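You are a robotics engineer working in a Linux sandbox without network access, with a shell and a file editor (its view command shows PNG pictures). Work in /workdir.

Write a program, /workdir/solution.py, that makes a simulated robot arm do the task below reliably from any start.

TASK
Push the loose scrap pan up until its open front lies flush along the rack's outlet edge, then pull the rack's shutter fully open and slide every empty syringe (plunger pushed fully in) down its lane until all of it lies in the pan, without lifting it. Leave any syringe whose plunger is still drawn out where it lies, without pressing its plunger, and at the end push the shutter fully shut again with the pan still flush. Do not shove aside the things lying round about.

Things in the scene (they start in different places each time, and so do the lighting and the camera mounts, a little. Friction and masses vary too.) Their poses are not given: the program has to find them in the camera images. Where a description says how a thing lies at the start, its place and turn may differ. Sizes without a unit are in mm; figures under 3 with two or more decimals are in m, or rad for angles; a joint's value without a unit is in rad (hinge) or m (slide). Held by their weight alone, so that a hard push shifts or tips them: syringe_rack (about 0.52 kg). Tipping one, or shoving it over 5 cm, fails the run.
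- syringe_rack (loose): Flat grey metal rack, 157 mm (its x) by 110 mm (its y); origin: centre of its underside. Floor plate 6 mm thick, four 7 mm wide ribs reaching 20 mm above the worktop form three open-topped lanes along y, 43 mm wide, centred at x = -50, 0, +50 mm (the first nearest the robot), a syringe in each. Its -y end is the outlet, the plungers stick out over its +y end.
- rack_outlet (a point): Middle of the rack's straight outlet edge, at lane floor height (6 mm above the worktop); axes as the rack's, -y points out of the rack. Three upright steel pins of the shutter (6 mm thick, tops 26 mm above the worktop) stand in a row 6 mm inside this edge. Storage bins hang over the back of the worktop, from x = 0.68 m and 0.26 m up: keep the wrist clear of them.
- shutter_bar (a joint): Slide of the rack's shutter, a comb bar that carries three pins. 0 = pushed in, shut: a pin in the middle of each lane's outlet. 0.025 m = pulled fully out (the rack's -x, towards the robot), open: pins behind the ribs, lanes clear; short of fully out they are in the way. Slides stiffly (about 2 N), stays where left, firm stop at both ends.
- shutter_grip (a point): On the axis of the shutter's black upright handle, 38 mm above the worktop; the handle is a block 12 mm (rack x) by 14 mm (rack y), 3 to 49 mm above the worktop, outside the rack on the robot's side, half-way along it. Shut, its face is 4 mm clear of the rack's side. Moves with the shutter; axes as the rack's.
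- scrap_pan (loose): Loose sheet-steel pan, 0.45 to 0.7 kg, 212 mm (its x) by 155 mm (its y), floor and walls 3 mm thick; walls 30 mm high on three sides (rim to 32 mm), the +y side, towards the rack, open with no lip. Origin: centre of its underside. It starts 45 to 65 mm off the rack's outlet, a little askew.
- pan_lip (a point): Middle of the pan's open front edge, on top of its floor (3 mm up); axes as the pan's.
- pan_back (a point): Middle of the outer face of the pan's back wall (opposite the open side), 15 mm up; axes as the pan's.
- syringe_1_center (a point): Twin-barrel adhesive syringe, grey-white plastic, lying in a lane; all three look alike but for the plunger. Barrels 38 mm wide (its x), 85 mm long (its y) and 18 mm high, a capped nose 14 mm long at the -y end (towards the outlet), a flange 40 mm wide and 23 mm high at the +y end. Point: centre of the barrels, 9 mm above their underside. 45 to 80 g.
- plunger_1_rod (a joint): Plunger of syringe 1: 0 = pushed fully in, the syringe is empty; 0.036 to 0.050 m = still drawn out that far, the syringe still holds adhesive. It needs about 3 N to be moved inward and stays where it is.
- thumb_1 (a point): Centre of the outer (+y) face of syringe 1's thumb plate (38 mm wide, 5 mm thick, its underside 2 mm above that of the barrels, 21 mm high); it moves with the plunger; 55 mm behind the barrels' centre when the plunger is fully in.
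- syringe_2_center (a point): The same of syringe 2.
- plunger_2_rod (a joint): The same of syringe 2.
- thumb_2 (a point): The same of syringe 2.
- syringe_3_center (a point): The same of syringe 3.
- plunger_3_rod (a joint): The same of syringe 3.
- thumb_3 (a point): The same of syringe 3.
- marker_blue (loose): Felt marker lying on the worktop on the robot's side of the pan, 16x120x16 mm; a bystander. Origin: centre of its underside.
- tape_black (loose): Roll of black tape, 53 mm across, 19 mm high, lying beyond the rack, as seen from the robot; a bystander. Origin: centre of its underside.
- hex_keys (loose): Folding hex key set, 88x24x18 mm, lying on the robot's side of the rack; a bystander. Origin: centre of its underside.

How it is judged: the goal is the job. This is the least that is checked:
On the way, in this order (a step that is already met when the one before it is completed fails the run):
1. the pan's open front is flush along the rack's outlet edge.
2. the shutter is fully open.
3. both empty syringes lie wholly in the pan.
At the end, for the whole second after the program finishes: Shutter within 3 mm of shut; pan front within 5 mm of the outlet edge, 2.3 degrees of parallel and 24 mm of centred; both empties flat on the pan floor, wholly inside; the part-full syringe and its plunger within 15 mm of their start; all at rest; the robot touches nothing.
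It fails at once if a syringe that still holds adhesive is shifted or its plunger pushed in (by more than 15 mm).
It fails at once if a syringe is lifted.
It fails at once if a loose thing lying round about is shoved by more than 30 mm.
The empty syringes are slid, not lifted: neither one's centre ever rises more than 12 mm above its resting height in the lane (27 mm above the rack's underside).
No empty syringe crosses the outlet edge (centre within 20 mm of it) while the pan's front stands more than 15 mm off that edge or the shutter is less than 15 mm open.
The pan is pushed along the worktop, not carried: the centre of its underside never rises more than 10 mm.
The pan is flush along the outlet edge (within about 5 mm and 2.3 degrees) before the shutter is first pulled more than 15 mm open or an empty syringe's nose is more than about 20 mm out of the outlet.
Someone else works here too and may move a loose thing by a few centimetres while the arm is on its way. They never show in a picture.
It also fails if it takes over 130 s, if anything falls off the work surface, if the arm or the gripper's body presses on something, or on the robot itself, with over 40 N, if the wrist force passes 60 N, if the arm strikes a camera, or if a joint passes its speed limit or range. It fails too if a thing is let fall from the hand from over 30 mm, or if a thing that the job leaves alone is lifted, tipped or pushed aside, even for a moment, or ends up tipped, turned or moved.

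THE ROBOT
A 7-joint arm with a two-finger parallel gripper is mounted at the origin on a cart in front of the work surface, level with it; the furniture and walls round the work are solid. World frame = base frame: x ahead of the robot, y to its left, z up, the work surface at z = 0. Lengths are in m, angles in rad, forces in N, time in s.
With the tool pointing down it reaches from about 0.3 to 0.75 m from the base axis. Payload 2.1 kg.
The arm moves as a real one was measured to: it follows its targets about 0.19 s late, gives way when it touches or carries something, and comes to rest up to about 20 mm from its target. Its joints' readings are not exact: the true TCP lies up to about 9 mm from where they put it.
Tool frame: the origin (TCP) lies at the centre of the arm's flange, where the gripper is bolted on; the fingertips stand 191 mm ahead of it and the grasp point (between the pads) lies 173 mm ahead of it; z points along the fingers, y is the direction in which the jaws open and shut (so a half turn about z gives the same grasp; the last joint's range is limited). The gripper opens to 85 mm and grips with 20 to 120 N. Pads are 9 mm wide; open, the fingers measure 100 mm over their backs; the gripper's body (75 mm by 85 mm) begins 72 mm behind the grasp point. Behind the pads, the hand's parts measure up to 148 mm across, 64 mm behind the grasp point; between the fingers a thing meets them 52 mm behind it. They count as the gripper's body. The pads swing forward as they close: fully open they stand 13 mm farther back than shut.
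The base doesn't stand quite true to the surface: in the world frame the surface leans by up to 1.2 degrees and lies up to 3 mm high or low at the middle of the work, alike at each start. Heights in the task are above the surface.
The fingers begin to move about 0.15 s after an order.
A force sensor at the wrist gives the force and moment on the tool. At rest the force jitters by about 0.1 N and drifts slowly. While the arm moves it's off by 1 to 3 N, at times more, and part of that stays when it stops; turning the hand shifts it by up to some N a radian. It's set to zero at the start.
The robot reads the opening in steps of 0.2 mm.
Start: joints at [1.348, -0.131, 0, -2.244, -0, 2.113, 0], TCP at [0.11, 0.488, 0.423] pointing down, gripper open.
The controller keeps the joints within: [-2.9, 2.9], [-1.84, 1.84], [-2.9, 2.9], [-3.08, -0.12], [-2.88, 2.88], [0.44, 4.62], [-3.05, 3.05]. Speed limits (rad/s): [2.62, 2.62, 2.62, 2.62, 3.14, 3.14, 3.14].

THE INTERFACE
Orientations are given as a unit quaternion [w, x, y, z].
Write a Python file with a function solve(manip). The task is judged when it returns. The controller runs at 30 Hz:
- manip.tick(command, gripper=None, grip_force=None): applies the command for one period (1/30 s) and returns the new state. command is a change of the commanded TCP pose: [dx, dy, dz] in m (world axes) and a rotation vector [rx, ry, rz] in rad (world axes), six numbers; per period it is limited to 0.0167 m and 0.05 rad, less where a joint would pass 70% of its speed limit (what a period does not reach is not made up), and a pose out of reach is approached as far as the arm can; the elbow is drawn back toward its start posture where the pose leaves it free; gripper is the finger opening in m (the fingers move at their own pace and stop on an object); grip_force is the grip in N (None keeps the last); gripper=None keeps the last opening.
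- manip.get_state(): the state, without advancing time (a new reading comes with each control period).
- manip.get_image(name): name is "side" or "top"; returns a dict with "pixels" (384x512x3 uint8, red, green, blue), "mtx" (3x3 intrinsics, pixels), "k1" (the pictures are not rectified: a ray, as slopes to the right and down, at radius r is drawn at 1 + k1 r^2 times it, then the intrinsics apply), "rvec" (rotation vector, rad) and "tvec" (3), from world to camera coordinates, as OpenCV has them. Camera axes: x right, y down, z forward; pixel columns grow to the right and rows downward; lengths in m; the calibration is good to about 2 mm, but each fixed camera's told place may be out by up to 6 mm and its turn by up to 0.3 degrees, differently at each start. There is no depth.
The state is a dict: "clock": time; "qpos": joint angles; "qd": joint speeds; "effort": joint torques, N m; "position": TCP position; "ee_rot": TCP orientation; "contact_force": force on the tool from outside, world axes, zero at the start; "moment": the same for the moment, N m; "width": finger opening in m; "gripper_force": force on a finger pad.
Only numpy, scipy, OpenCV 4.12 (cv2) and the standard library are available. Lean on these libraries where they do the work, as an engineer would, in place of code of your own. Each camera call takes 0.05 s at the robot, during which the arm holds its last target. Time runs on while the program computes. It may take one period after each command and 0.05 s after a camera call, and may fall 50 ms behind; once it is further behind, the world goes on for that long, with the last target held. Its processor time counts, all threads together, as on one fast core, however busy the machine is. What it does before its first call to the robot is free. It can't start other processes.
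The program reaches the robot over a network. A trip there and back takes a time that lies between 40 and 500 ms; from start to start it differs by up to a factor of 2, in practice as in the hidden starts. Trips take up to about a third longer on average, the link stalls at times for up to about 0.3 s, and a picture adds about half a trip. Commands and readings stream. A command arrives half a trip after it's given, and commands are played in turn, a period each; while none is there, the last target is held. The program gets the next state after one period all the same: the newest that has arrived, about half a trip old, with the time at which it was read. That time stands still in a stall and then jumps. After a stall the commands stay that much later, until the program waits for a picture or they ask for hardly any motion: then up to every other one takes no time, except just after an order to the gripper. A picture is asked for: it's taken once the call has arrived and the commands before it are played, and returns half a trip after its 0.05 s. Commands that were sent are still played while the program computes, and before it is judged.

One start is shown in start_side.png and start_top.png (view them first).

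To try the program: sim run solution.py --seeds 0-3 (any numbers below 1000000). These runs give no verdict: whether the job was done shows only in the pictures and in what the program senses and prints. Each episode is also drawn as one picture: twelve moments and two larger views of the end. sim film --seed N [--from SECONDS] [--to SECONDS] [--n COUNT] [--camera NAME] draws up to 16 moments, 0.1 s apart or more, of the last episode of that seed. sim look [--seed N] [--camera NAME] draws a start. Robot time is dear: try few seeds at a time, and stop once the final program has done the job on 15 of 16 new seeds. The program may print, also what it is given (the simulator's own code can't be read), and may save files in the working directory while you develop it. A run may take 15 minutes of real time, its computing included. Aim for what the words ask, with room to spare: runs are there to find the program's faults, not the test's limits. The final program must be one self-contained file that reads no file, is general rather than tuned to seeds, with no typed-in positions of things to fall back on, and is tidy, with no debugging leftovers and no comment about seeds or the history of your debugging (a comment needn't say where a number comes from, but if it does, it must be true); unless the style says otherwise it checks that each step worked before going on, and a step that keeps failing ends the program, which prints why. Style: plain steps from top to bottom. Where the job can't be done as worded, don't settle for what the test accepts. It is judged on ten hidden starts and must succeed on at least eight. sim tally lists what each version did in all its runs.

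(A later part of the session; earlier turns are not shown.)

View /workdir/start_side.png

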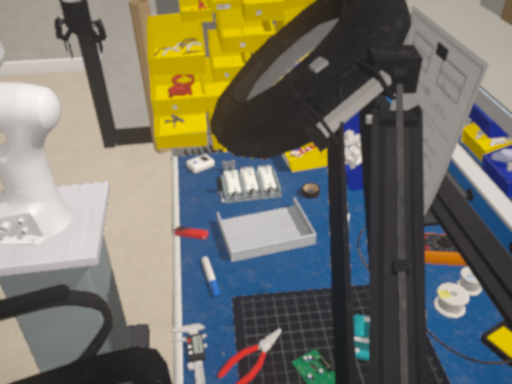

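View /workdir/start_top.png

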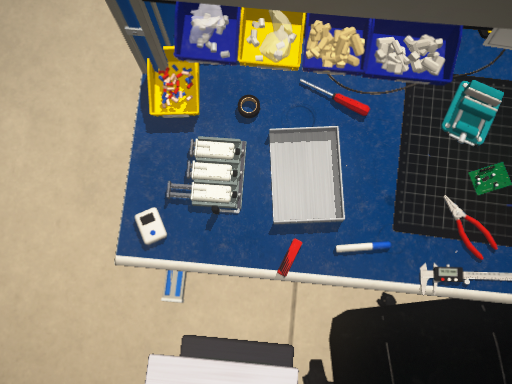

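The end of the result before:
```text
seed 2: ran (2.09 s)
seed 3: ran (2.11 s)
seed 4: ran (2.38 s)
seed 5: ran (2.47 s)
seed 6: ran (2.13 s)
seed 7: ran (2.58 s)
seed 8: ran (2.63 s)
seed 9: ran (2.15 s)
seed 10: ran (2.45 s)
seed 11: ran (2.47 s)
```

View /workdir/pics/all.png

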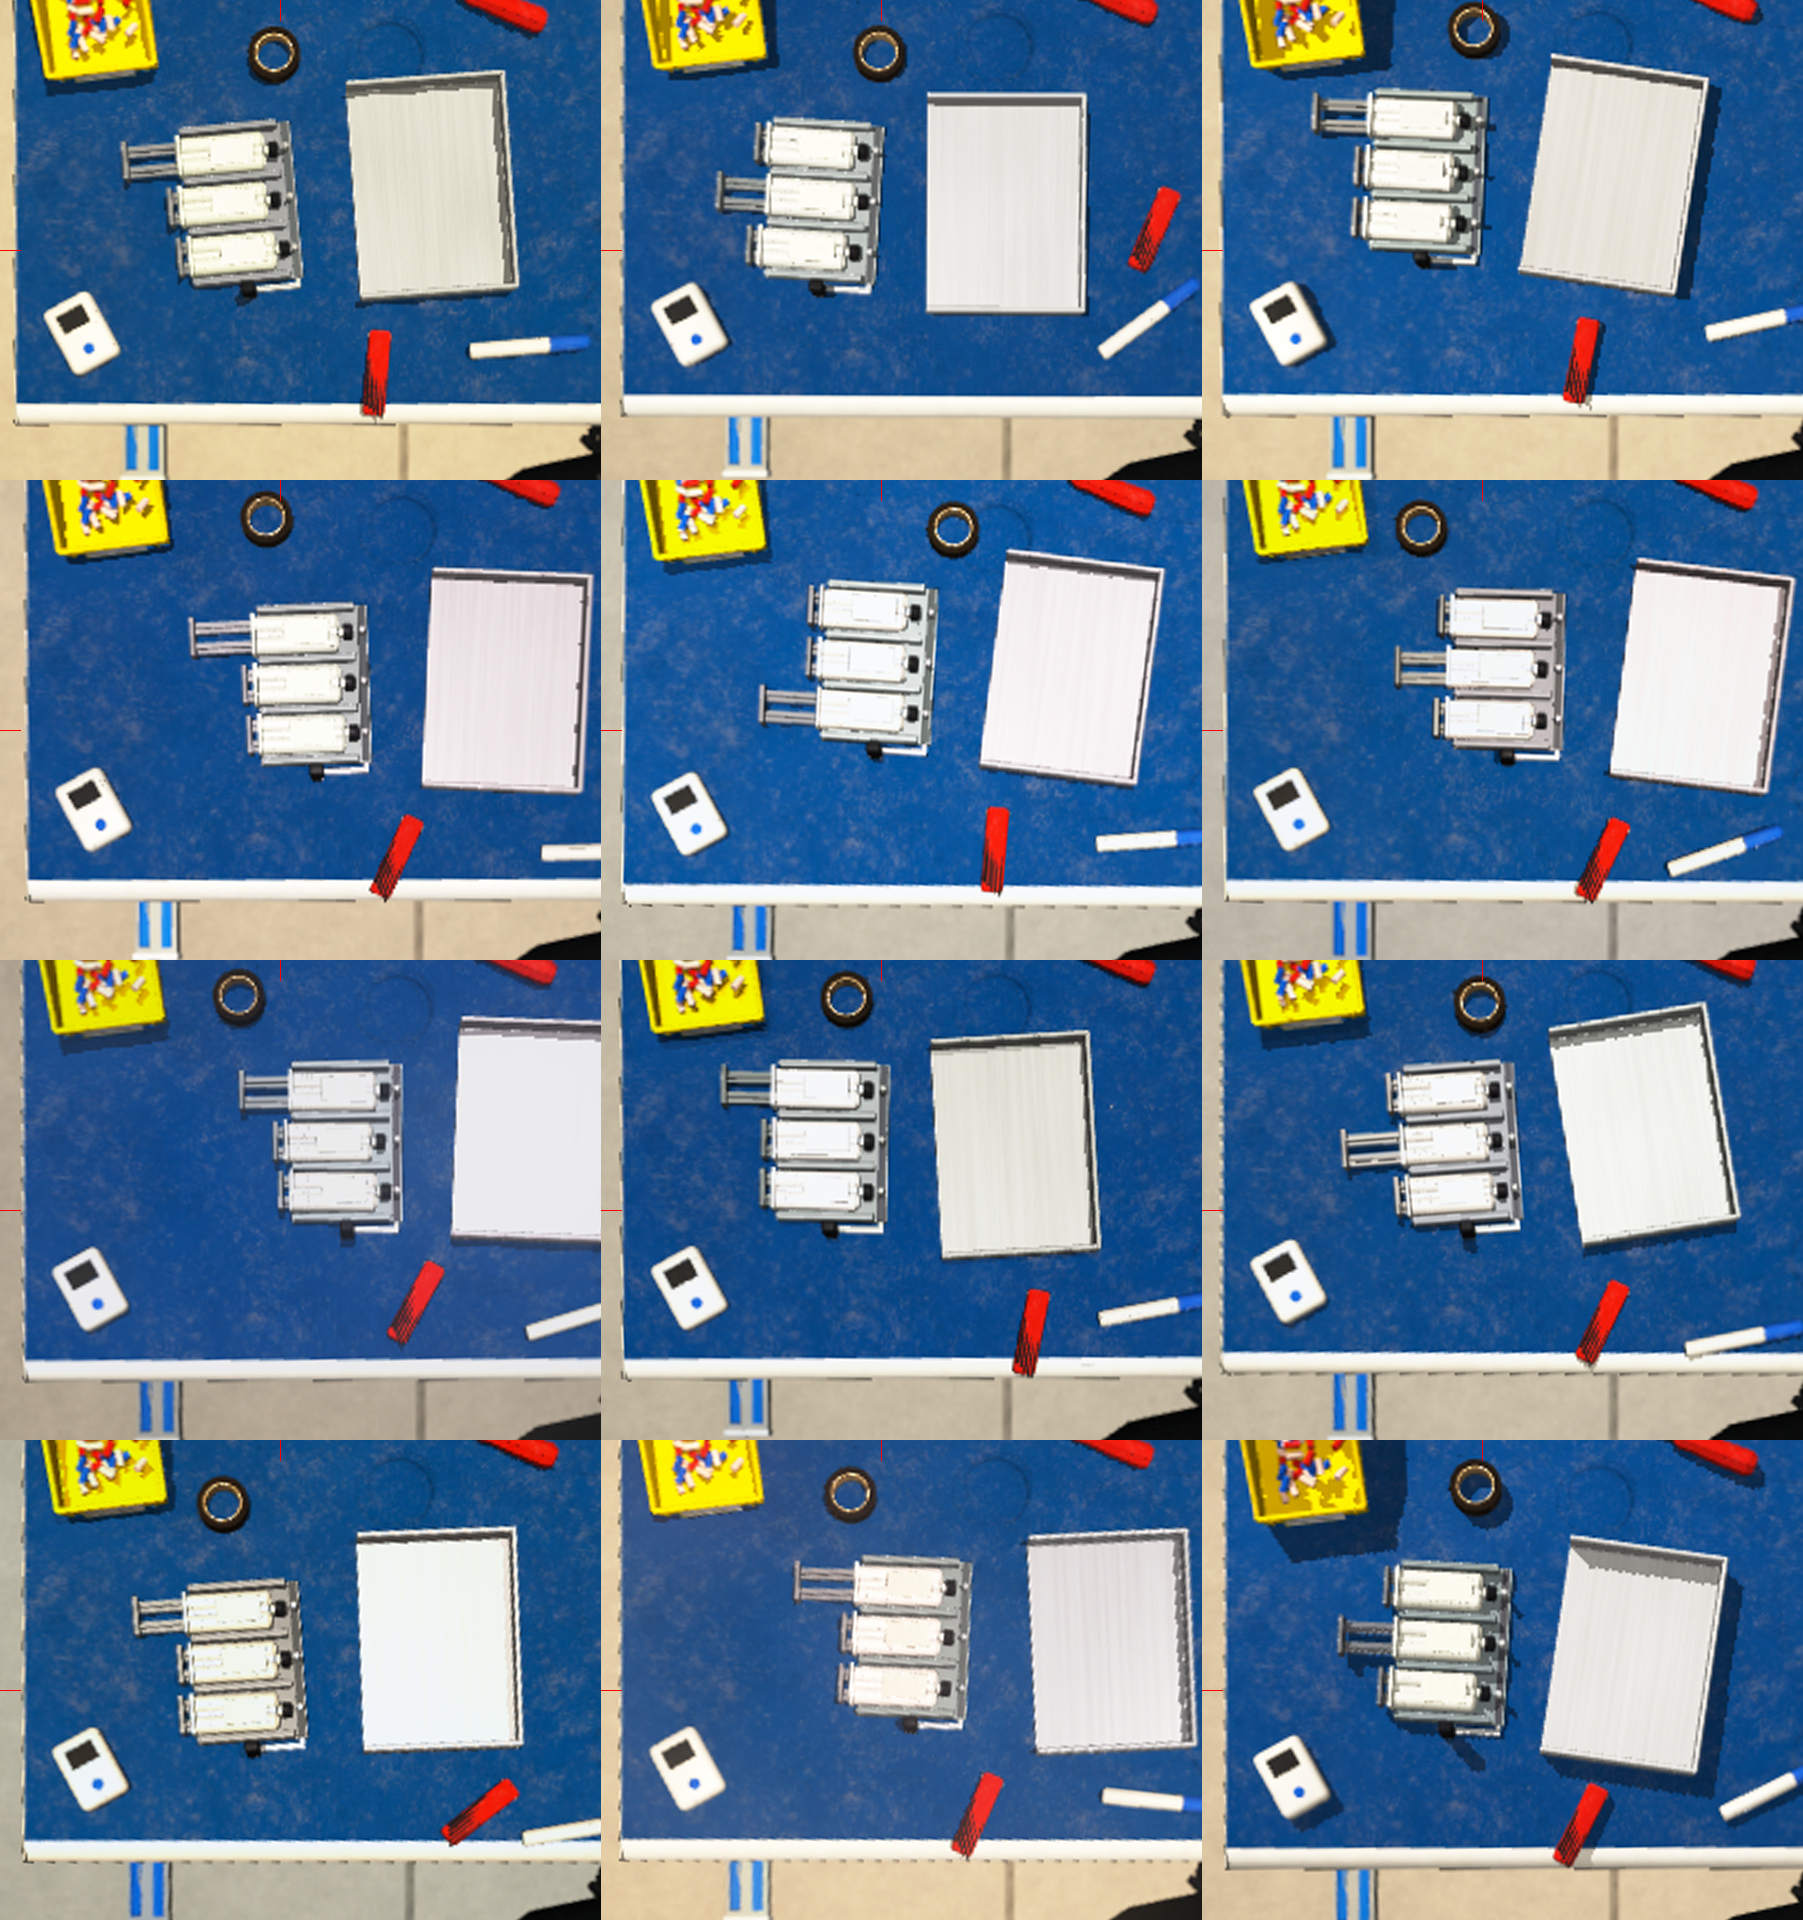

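```bash
cd /workdir; cat > probe2.py <<'E'
import numpy as np, pickle
from scipy.spatial.transform import Rotation as Rot
def rq(q): return Rot.from_quat(q,scalar_first=True)
def ori(yaw,tx=0,ty=0): return Rot.from_euler('z',yaw)*Rot.from_euler('x',tx)*Rot.from_euler('y',ty)*Rot.from_matrix([[0,1,0],[1,0,0],[0,0,-1]])
def solve(manip):
    s=manip.get_state(); L=[];I={}
    C={'p':s['position'].copy(),'R':rq(s['ee_rot']),'tag':''}
    def tick(p,R,g=None):
        s=manip.tick(np.r_[p-C['p'],(R*C['R'].inv()).as_rotvec()],g); C['p']=p;C['R']=R
        L.append(dict(s,cp=p,cq=R.as_quat(),tag=C['tag'])); return s
    def move(tip,R,T,g=None,lin=False,hold=1.0):
        R0=C['R'];t0=C['p']+R0.apply([0,0,.191]);n=int(T*30);rv=(R*R0.inv()).as_rotvec()
        for i in range(1,n+1):
            u=i/n; u=u if lin else u*u*(3-2*u); Ri=Rot.from_rotvec(rv*u)*R0
            tick(t0+(np.array(tip)-t0)*u-Ri.apply([0,0,.191]),Ri,g)
        for i in range(int(hold*30)): s=tick(C['p'],C['R'])
        Rm=rq(s['ee_rot']); print(C['tag'],np.round(1000*(s['position']+Rm.apply([0,0,.191])-tip),1),np.round(np.degrees((Rm*R.inv()).as_rotvec()),2),s['contact_force'].round(1),round(s['clock'],1))
    def pic(n): I[n]=(manip.get_image('top'),manip.get_image('side'),manip.get_state())
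    R=ori(0)
    C['tag']='a';move([.42,.2,.16],R,2)
    C['tag']='b';move([.56,-.27,.08],R,2.5);pic('v')
    C['tag']='c';move([.56,-.27,.08],ori(0,np.radians(25)),1.5);pic('t')
    C['tag']='d';move([.56,-.27,.08],R,1.5)
    C['tag']='y+';move([.56,-.21,.08],R,3,lin=True)
    C['tag']='y-';move([.56,-.24,.08],R,2,lin=True)
    C['tag']='x-';move([.53,-.24,.08],R,2,lin=True)
    C['tag']='x+';move([.56,-.24,.08],R,2,lin=True,g=0)
    C['tag']='e';move([.56,.16,.07],ori(0,np.radians(-25),np.radians(-12)),2.5);pic('s')
    C['tag']='f';move([.47,.05,.07],ori(0,0,0),1.5);pic('h')
    C['tag']='g';move([.47,.05,.07],ori(0,np.radians(-25),0),1.5);pic('h2')
    C['tag']='h';move([.40,.05,.04],R,1.5)
    C['tag']='down'
    f0=L[-1]['contact_force']
    for i in range(150):
        s=tick(C['p']+[0,0,-.0006],R)
        if s['contact_force'][2]-f0[2]>8:break
    C['tag']='up';move([.40,.05,.06],R,1.5)
    pickle.dump((L,I),open('/workdir/data/arm.pkl','wb'))
E
sim run probe2.py --seeds 0
cat > plot.py <<'E'
import cv2,numpy as np
def plot(panels,fn,W=1800,H=220):
    out=[]
    for name,t,Y in panels:
        im=np.full((H,W,3),255,'u1');Y=np.array(Y).reshape(len(t),-1);lo,hi=Y.min()-1e-9,Y.max()+1e-9
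        fx=lambda x:((x-t[0])/(t[-1]-t[0])*(W-60)+50);fy=lambda y:(H-10-(y-lo)/(hi-lo)*(H-25))
        st=max(1,int((t[-1]-t[0])/30))
        for x in range(int(t[0])+1,int(t[-1])+1,st): cv2.line(im,(int(fx(x)),0),(int(fx(x)),H),(225,)*3);cv2.putText(im,str(x),(int(fx(x)),H-2),0,.35,(0,0,0))
        for y in np.linspace(lo,hi,6): cv2.line(im,(50,int(fy(y))),(W,int(fy(y))),(225,)*3);cv2.putText(im,'%.1f'%y,(0,int(fy(y))),0,.4,(0,0,0))
        for j in range(Y.shape[1]): cv2.polylines(im,[np.c_[fx(t),fy(Y[:,j])].astype('i4')],False,[(0,0,255),(0,160,0),(255,0,0),(0,0,0),(200,0,200),(0,180,180),(180,180,0)][j],1,16)
        cv2.putText(im,name,(60,12),0,.5,(0,0,0));out.append(im)
    cv2.imwrite(fn,np.vstack(out))
E
cat > a.py <<'E'
import pickle,numpy as np,cv2
from plot import plot
from scipy.spatial.transform import Rotation as Rot
L,I=pickle.load(open('data/arm.pkl','rb'))
t=np.arange(len(L))/30
Rm=Rot.from_quat([l['ee_rot'] for l in L],scalar_first=True);Rc=Rot.from_quat([l['cq'] for l in L])
tip=np.array([l['position'] for l in L])+Rm.apply([0,0,.191]);ct=np.array([l['cp'] for l in L])+Rc.apply([0,0,.191])
plot([('cmd',t,ct*1000),('err',t,np.clip((tip-ct)*1000,-30,30)),('rot',t,np.clip(np.degrees((Rm*Rc.inv()).as_rotvec()),-4,4)),('F',t,[l['contact_force'] for l in L]),('M',t,[l['moment'] for l in L]),('qd',t,np.clip([l['qd'] for l in L],-.1,.1))],'pics/p.png')
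cv2.imwrite('pics/i.png',np.vstack([np.hstack([cv2.resize(v[j]['pixels'][b[0]:b[0]+200,b[1]:b[1]+256,::-1],None,fx=1.5,fy=1.5) for v in I.values()]) for j,b in ((0,(80,150)),(1,(110,140)))]))
for l,a,b in zip(L,tip,ct):
    if l['tag']=='down': print(round(l['clock'],2),(a*1000).round(1),(b*1000).round(1)[2],l['contact_force'].round(1))
E
python3 a.py | tail -40
```

View /workdir/pics/p.png

View /workdir/pics/i.png

```text
seed 0: ran (49.93 s)
  peaks (forces smoothed over 0.04 s; joint_speed as a share of its limit): {'wrist_N': 16.12, 'joint_speed': 0.3}
  printed:
    a [-8.6 -2.5 -1.4] [-0.32  0.48 -0.78] [-1.3  0.1 -0.4] 2.8
    b [-4.   2.9 -3.3] [-0.42 -0.32 -0.95] [-1.6 -0.1  0.2] 6.2
    c [-4.1  1.5 -4.4] [-1.14  0.64 -0.83] [-1.8 -0.2  3.1] 10.2
    d [ 2.4  2.4 -7.2] [1.81 0.58 0.75] [-1.6  0.3  0.3] 14.1
    y+ [ 1.1 -0.  -7.2] [1.48 0.88 0.69] [-1.7  0.1  0.4] 18.1
    y- [-4.3  8.7 -5.2] [ 1.05  0.67 -1.2 ] [-1.2  0.3  0.4] 21.1
    x- [ 3.5  5.5 -7. ] [ 1.18  0.99 -1.32] [-1.2  0.2 -0. ] 24.1
    x+ [-6.  3. -2.] [ 0.67 -0.35 -0.73] [-1.5  0.2  0.1] 26.9
    e [-6.7  2.6 -4.2] [1.65 0.95 0.91] [-1.4 -1.1 -2.7] 30.6
    f [ 1.6 -1.1 -6.1] [-0.75  0.92 -0.76] [-1.2  0.2  0.1] 34.6
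    g [-5.4  3.  -4.1] [2.08 0.53 0.74] [-1.7 -0.4 -2.3] 38.7
    h [-0.7  1.5 -5.4] [-0.61  1.34 -0.61] [-1.4  0.2  0.2] 42.5
    up [ 1.8  2.5 -6.5] [ 0.16 -0.26 -0.74] [-1.3  0.1 -0. ] 48.2
seed 0 drawn, picture: /workdir/pics/film_13_0.png
1 run
44.42 [396.5  50.4  21.1] 7.0 [-1.8  0.4  0.1]
44.45 [396.5  50.4  20.6] 6.4 [-1.7  1.  -0.1]
44.48 [396.5  50.4  20.1] 5.8 [-1.4  0.7  0.1]
44.51 [396.5  50.4  19.5] 5.2 [-1.1  0.6  0. ]
44.54 [396.5  50.4  18.9] 4.6 [-1.2  0.1  0.1]
44.58 [396.4  50.3  18.3] 4.0 [-1.3  0.4  0.2]
44.61 [396.4  50.3  17.7] 3.4 [-1.2 -0.2  0.5]
44.66 [396.3  50.3  16.8] 2.8 [-0.8  0.   0.2]
44.69 [396.4  50.3  16.2] 2.2 [-1.3  0.2  0.1]
44.73 [396.4  50.3  15.6] 1.6 [-1.3  0.1 -0.2]
44.76 [396.2  50.3  15. ] 1.0 [-1.6  0.2  0. ]
44.79 [396.3  50.3  14.4] 0.4 [-1.3  0.1 -0.1]
44.79 [396.3  50.3  14.4] -0.2 [-1.3  0.1 -0.1]
44.79 [396.3  50.3  14.4] -0.8 [-1.3  0.1 -0.1]
44.79 [396.3  50.3  14.4] -1.4 [-1.3  0.1 -0.1]
44.8 [396.2  50.3  14.3] -2.0 [-1.5  0.2  0.1]
44.83 [396.2  50.3  13.7] -2.6 [-1.5  0.3  0.1]
44.87 [396.2  50.3  13.1] -3.2 [-1.5  0.1 -0.1]
44.9 [396.1  50.3  12.5] -3.8 [-1.3  0.5  0.5]
44.93 [396.1  50.3  11.9] -4.4 [-1.1  0.7 -0.2]
45.08 [395.9  50.2   9.1] -5.0 [-1.6 -0.1  0.3]
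45.12 [395.8  50.2   8.5] -5.6 [-1.4  0.   0.3]
45.15 [395.9  50.2   8. ] -6.2 [-1.8 -0.1  0.2]
45.18 [395.8  50.2   7.4] -6.8 [-1.3  0.1  0.3]
45.22 [395.7  50.2   6.7] -7.4 [-1.7  0.1  0.4]
45.25 [395.7  50.2   6.1] -8.0 [-1.4  0.3  0.2]
45.28 [395.6  50.2   5.5] -8.6 [-1.5  0.5  0.3]
45.29 [395.6  50.2   5.4] -9.2 [-1.8  0.7  0.1]
45.33 [395.5  50.2   4.8] -9.8 [-1.3  0.4  0.1]
45.35 [395.6  50.1   4.4] -10.4 [-1.3  0.   0.2]
45.39 [395.5  50.1   3.6] -11.0 [-1.5  0.2  0.2]
45.42 [395.4  50.1   3. ] -11.6 [-1.5  0.1  0.2]
45.46 [395.4  50.1   2.4] -12.2 [-1.6  0.1  0. ]
45.48 [395.3  50.1   2.1] -12.8 [-1.9  0.  -0. ]
45.51 [395.3  50.1   1.5] -13.4 [-1.6 -0.1  0.2]
45.54 [395.2  50.1   0.9] -14.0 [-1.4 -0.3 -0.2]
45.56 [395.2  50.1   0.6] -14.6 [-1.7 -0.3  0.1]
45.56 [395.2  50.1   0.6] -15.2 [-1.7 -0.3  0.1]
45.66 [395.   50.   -1.2] -15.8 [-1.5  0.4  0.1]
45.69 [395.3  50.1  -1.5] -16.4 [-5.9 -0.7 14.3]
```

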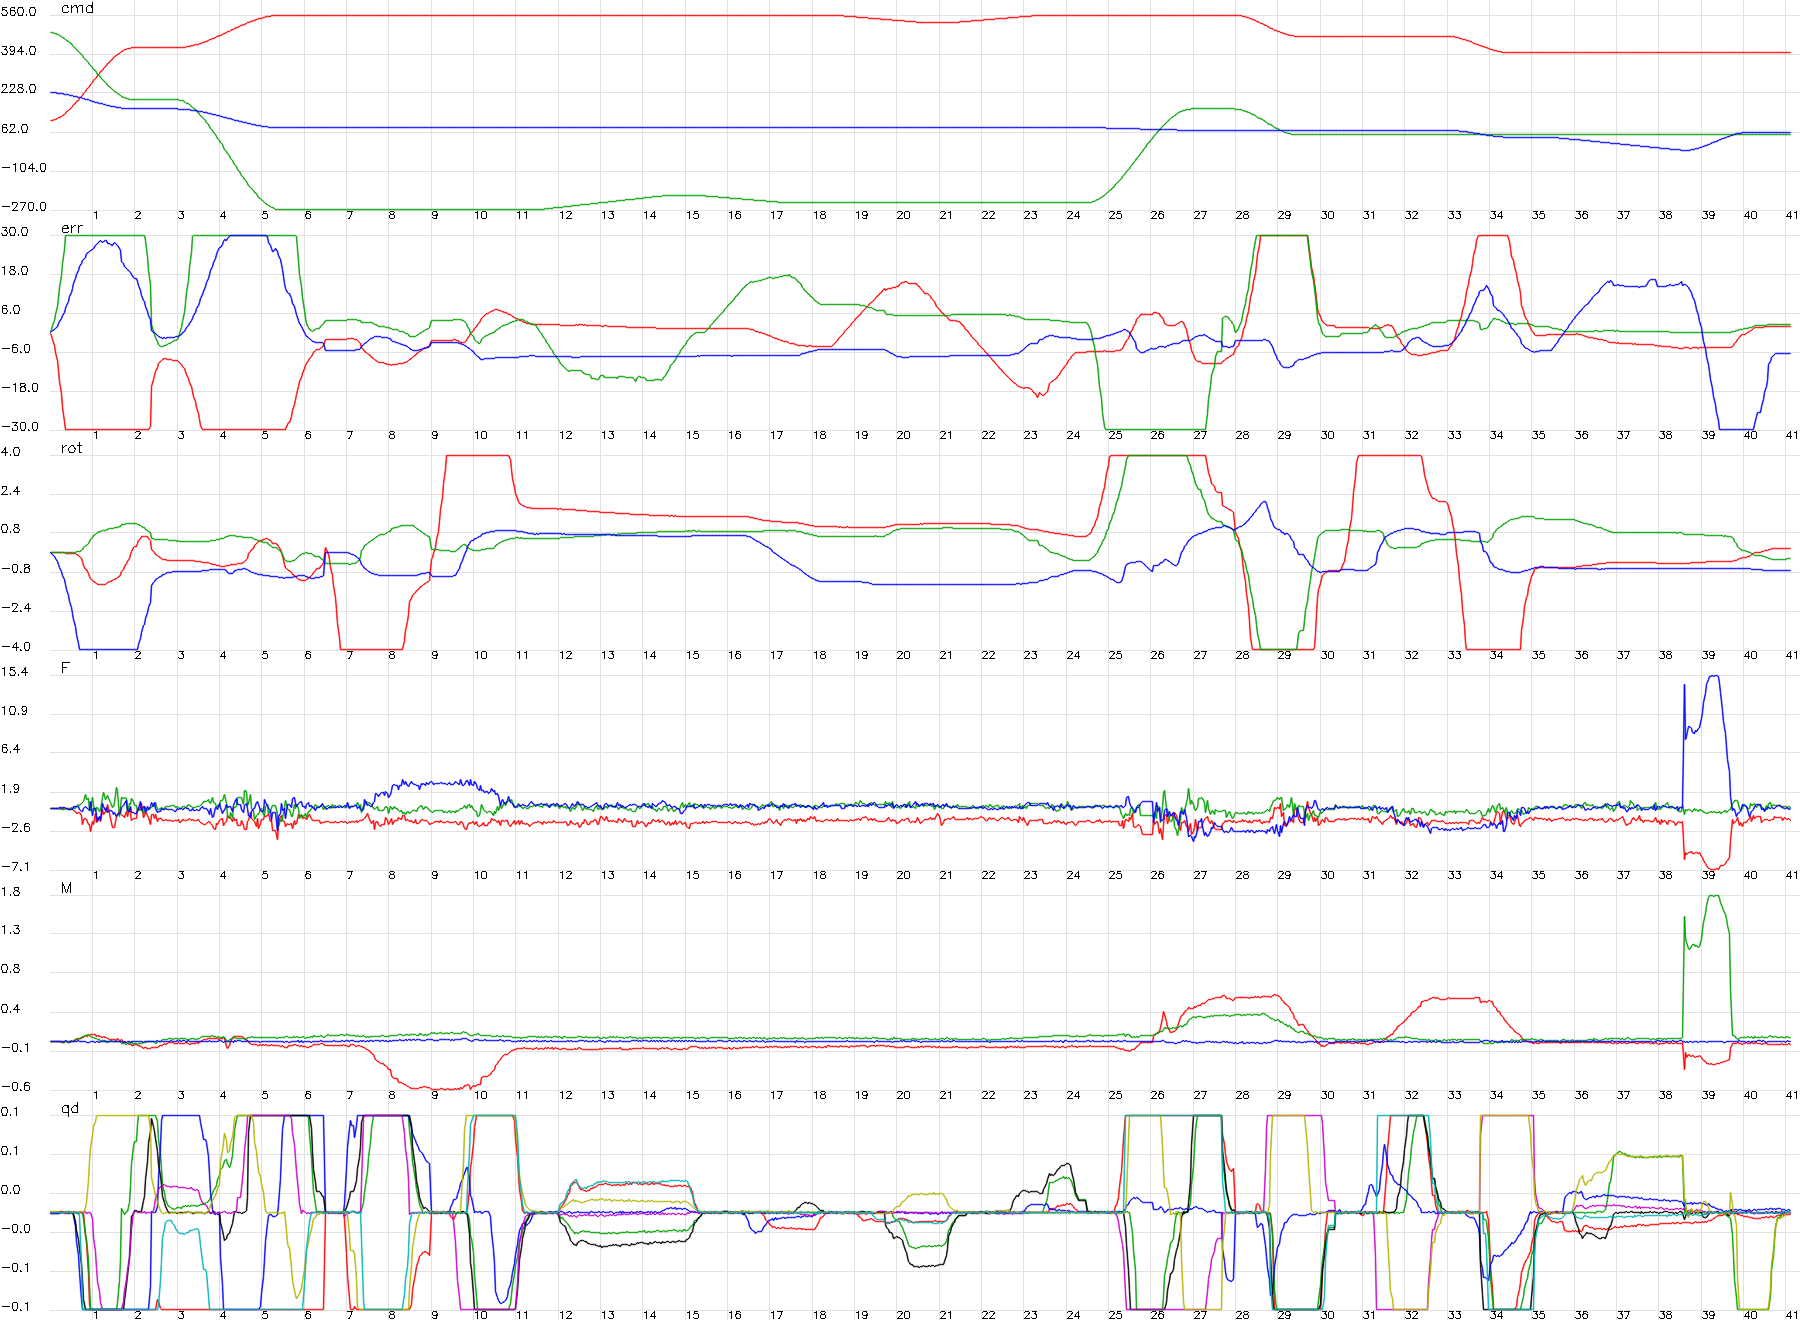

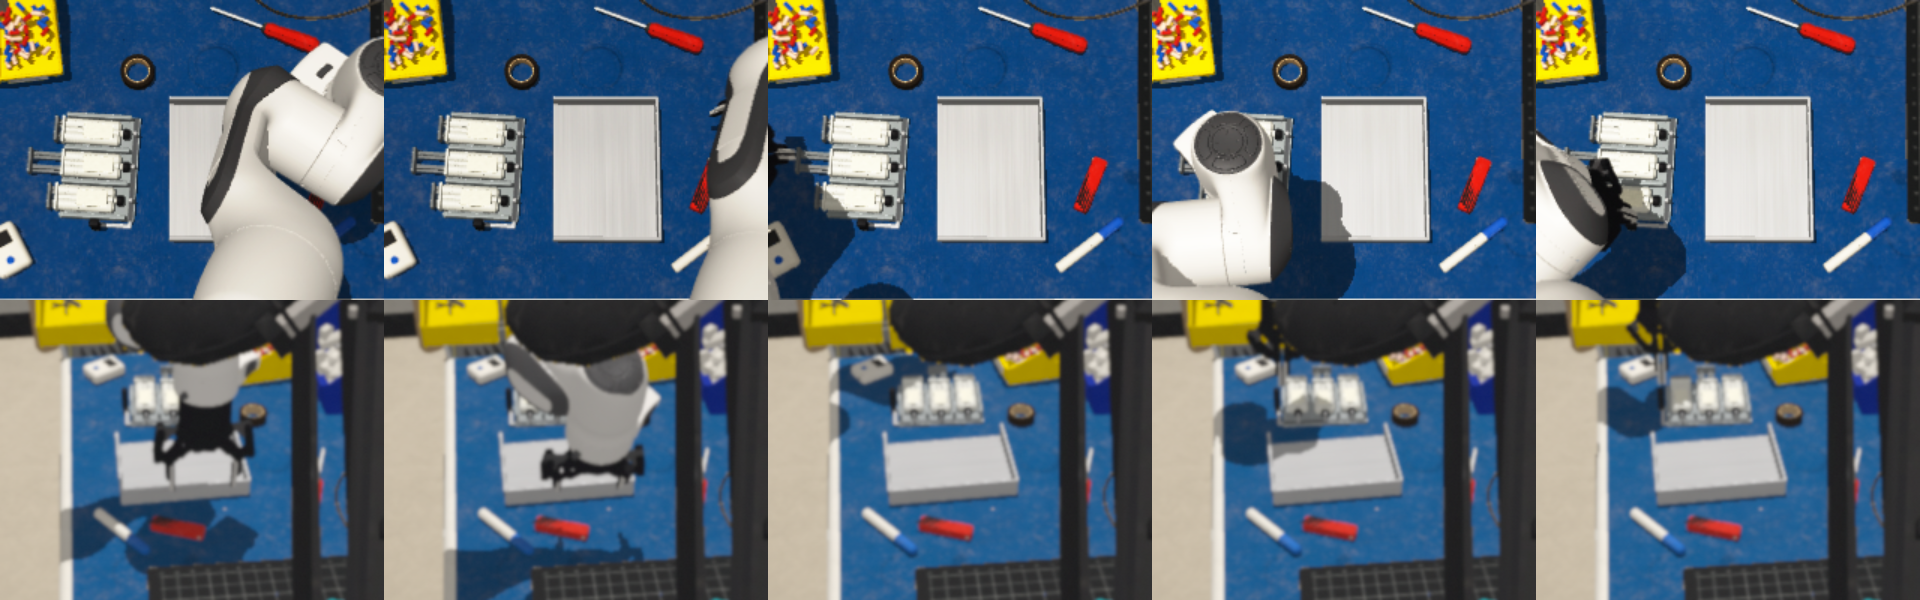

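```bash
cd /workdir; cat > b.py <<'E'
import pickle,numpy as np,cv2
from plot import plot
from scipy.spatial.transform import Rotation as Rot
L,I=pickle.load(open('data/arm.pkl','rb'))
DH=[(0,.333,0),(0,0,-1),(0,.316,1),(.0825,0,1),(-.0825,.384,-1),(0,0,1),(.088,.107,1)]
def fk(q):
    T=np.eye(4);O=[];Z=[]
    for (a,d,s),t in zip(DH,q):
        c=1-abs(s);ct,st=np.cos(t),np.sin(t)
        T=T@np.array([[ct,-st,0,a],[st*c,ct*c,-s,-s*d],[st*s,ct*s,c,c*d],[0,0,0,1]]);O.append(T[:3,3]);Z.append(T[:3,2])
    O=np.array(O);Z=np.array(Z)
    return T,np.r_[np.cross(Z,T[:3,3]-O).T,Z.T]
if __name__=='__main__':
  for l in L[::150]:
    T,J=fk(l['qpos']);print(l['tag'],l['qpos'].round(2),(T[:3,3]-l['position']).round(4),(Rot.from_matrix(T[:3,:3]).inv()*Rot.from_quat(l['ee_rot'],scalar_first=True)).as_rotvec().round(3))
  E=[];QC=[]
  for i,l in enumerate(L):
    c=L[max(i-12,0)];q=l['qpos'].copy()
    T,J=fk(q)
    e=np.r_[c['cp']-l['position'],(Rot.from_quat(c['cq'])*Rot.from_quat(l['ee_rot'],scalar_first=True).inv()).as_rotvec()]
    E.append(np.linalg.pinv(J)@e)
  t=np.arange(len(L))/30;E=np.clip(np.array(E)*1000,-40,40);qd=np.array([l['qd'] for l in L])
  plot([(f'j{j+1}',t,np.c_[E[:,j],np.clip(qd[:,j]*300,-30,30)]) for j in range(7)],'pics/p.png',H=190)
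  M=np.array([l['moment'] for l in L]);F=np.array([l['contact_force'] for l in L])
  print(M[360:700].std(0),F[360:700].std(0));print(M[1150:1185:3].round(2),F[1150:1185:3].round(1))
  T=[]
  for k in range(12):
    d=pickle.load(open(f'data/s{k:03d}.pkl','rb'))['side'];T.append(d)
  # triangulate the lamp's label by template matching
  g=[cv2.cvtColor(d['pixels'],cv2.COLOR_RGB2GRAY) for d in T]
  def tri(k,u,v):
    tp=g[k][v-14:v+15,u-14:u+15];A=np.zeros((3,3));b=np.zeros(3)
    for d,im in zip(T,g):
        r=cv2.matchTemplate(im,tp,cv2.TM_CCOEFF_NORMED);_,s,_,p=cv2.minMaxLoc(r)
        if s<.85: continue
        n=cv2.undistortPoints(np.array([[[p[0]+14.,p[1]+14.]]]),d['mtx'],np.array([d['k1'],0,0,0]))[0,0];R=cv2.Rodrigues(d['rvec'])[0];w=R.T@np.r_[n,1];w/=np.linalg.norm(w);P=np.eye(3)-np.outer(w,w);A+=P;b+=P@(-R.T@d['tvec'])
    return np.linalg.solve(A,b)
  ref=cv2.imread('start_side.png',0);g.append(ref)
  for u,v in ((318,64),(222,135),(262,152),(325,130),(383,80),(350,18)): print(u,v,tri(12,u,v))
E
python3 b.py
```

View /workdir/pics/p.png

View /workdir/pics/film_13_0.png

```text
a [ 1.35 -0.13  0.   -2.24 -0.    2.11  0.  ] [0. 0. 0.] [ 0. -0. -0.]
b [ 0.33  0.   -0.45 -2.41  0.01  2.4  -1.68] [ 0. -0.  0.] [0. 0. 0.]
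d [-0.62  0.59  0.05 -1.66  0.32  2.01 -2.33] [ 0. -0.  0.] [-0.  0.  0.]
y+ [-0.37  0.39  0.   -2.    0.03  2.36 -1.97] [ 0. -0.  0.] [-0.  0.  0.]
x- [-0.39  0.38 -0.01 -2.    0.02  2.36 -1.97] [ 0. -0.  0.] [-0.  0.  0.]
e [-0.4   0.37 -0.01 -2.02  0.02  2.39 -1.98] [-0. -0.  0.] [-0.  0.  0.]
f [ 0.21  0.1  -0.09 -2.46 -0.02  2.55 -1.42] [0. 0. 0.] [0. 0. 0.]
h [ 0.23  0.02 -0.09 -2.69 -0.03  2.68 -1.4 ] [0. 0. 0.] [ 0.  0. -0.]
up [ 0.17  0.08 -0.04 -2.72 -0.    2.8  -1.43] [0. 0. 0.] [ 0.  0. -0.]
[0.01215169 0.00928985 0.00451412] [0.26260128 0.22565946 0.21416623]
[[-0.02  0.03  0.01]
 [-0.02  0.03 -0.  ]
 [-0.02  0.03  0.01]
 [-0.14  1.23 -0.01]
 [-0.17  1.11  0.  ]
 [-0.18  1.17  0.  ]
 [-0.18  1.13 -0.01]
 [-0.21  1.34 -0.  ]
 [-0.26  1.64 -0.01]
 [-0.26  1.75 -0.  ]
 [-0.27  1.76  0.  ]
 [-0.26  1.72  0.  ]] [[-1.5  0.1  0.2]
 [-1.6 -0.1  0.2]
 [-1.7 -0.3  0.1]
 [-5.1 -0.2  8. ]
 [-5.1 -0.1  9.5]
 [-5.1 -0.   8.7]
 [-5.1 -0.3  9.2]
 [-5.6 -0.2 11.1]
 [-6.5 -0.5 14.3]
 [-7.  -0.3 15.2]
 [-7.1 -0.5 15.4]
 [-6.8 -0.3 14.4]]
318 64 [ 0.51074677 -0.75188538  0.70941888]
222 135 [ 0.43309822 -1.09431174  0.86814351]
262 152 [ 0.43007047 -1.10737794  0.87776424]
325 130 [ 0.50054689 -0.81699062  0.6933737 ]
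383 80 [ 0.53744962 -0.80656012  0.72031303]
350 18 [ 0.5392795 -0.7304118  0.7332222]
```

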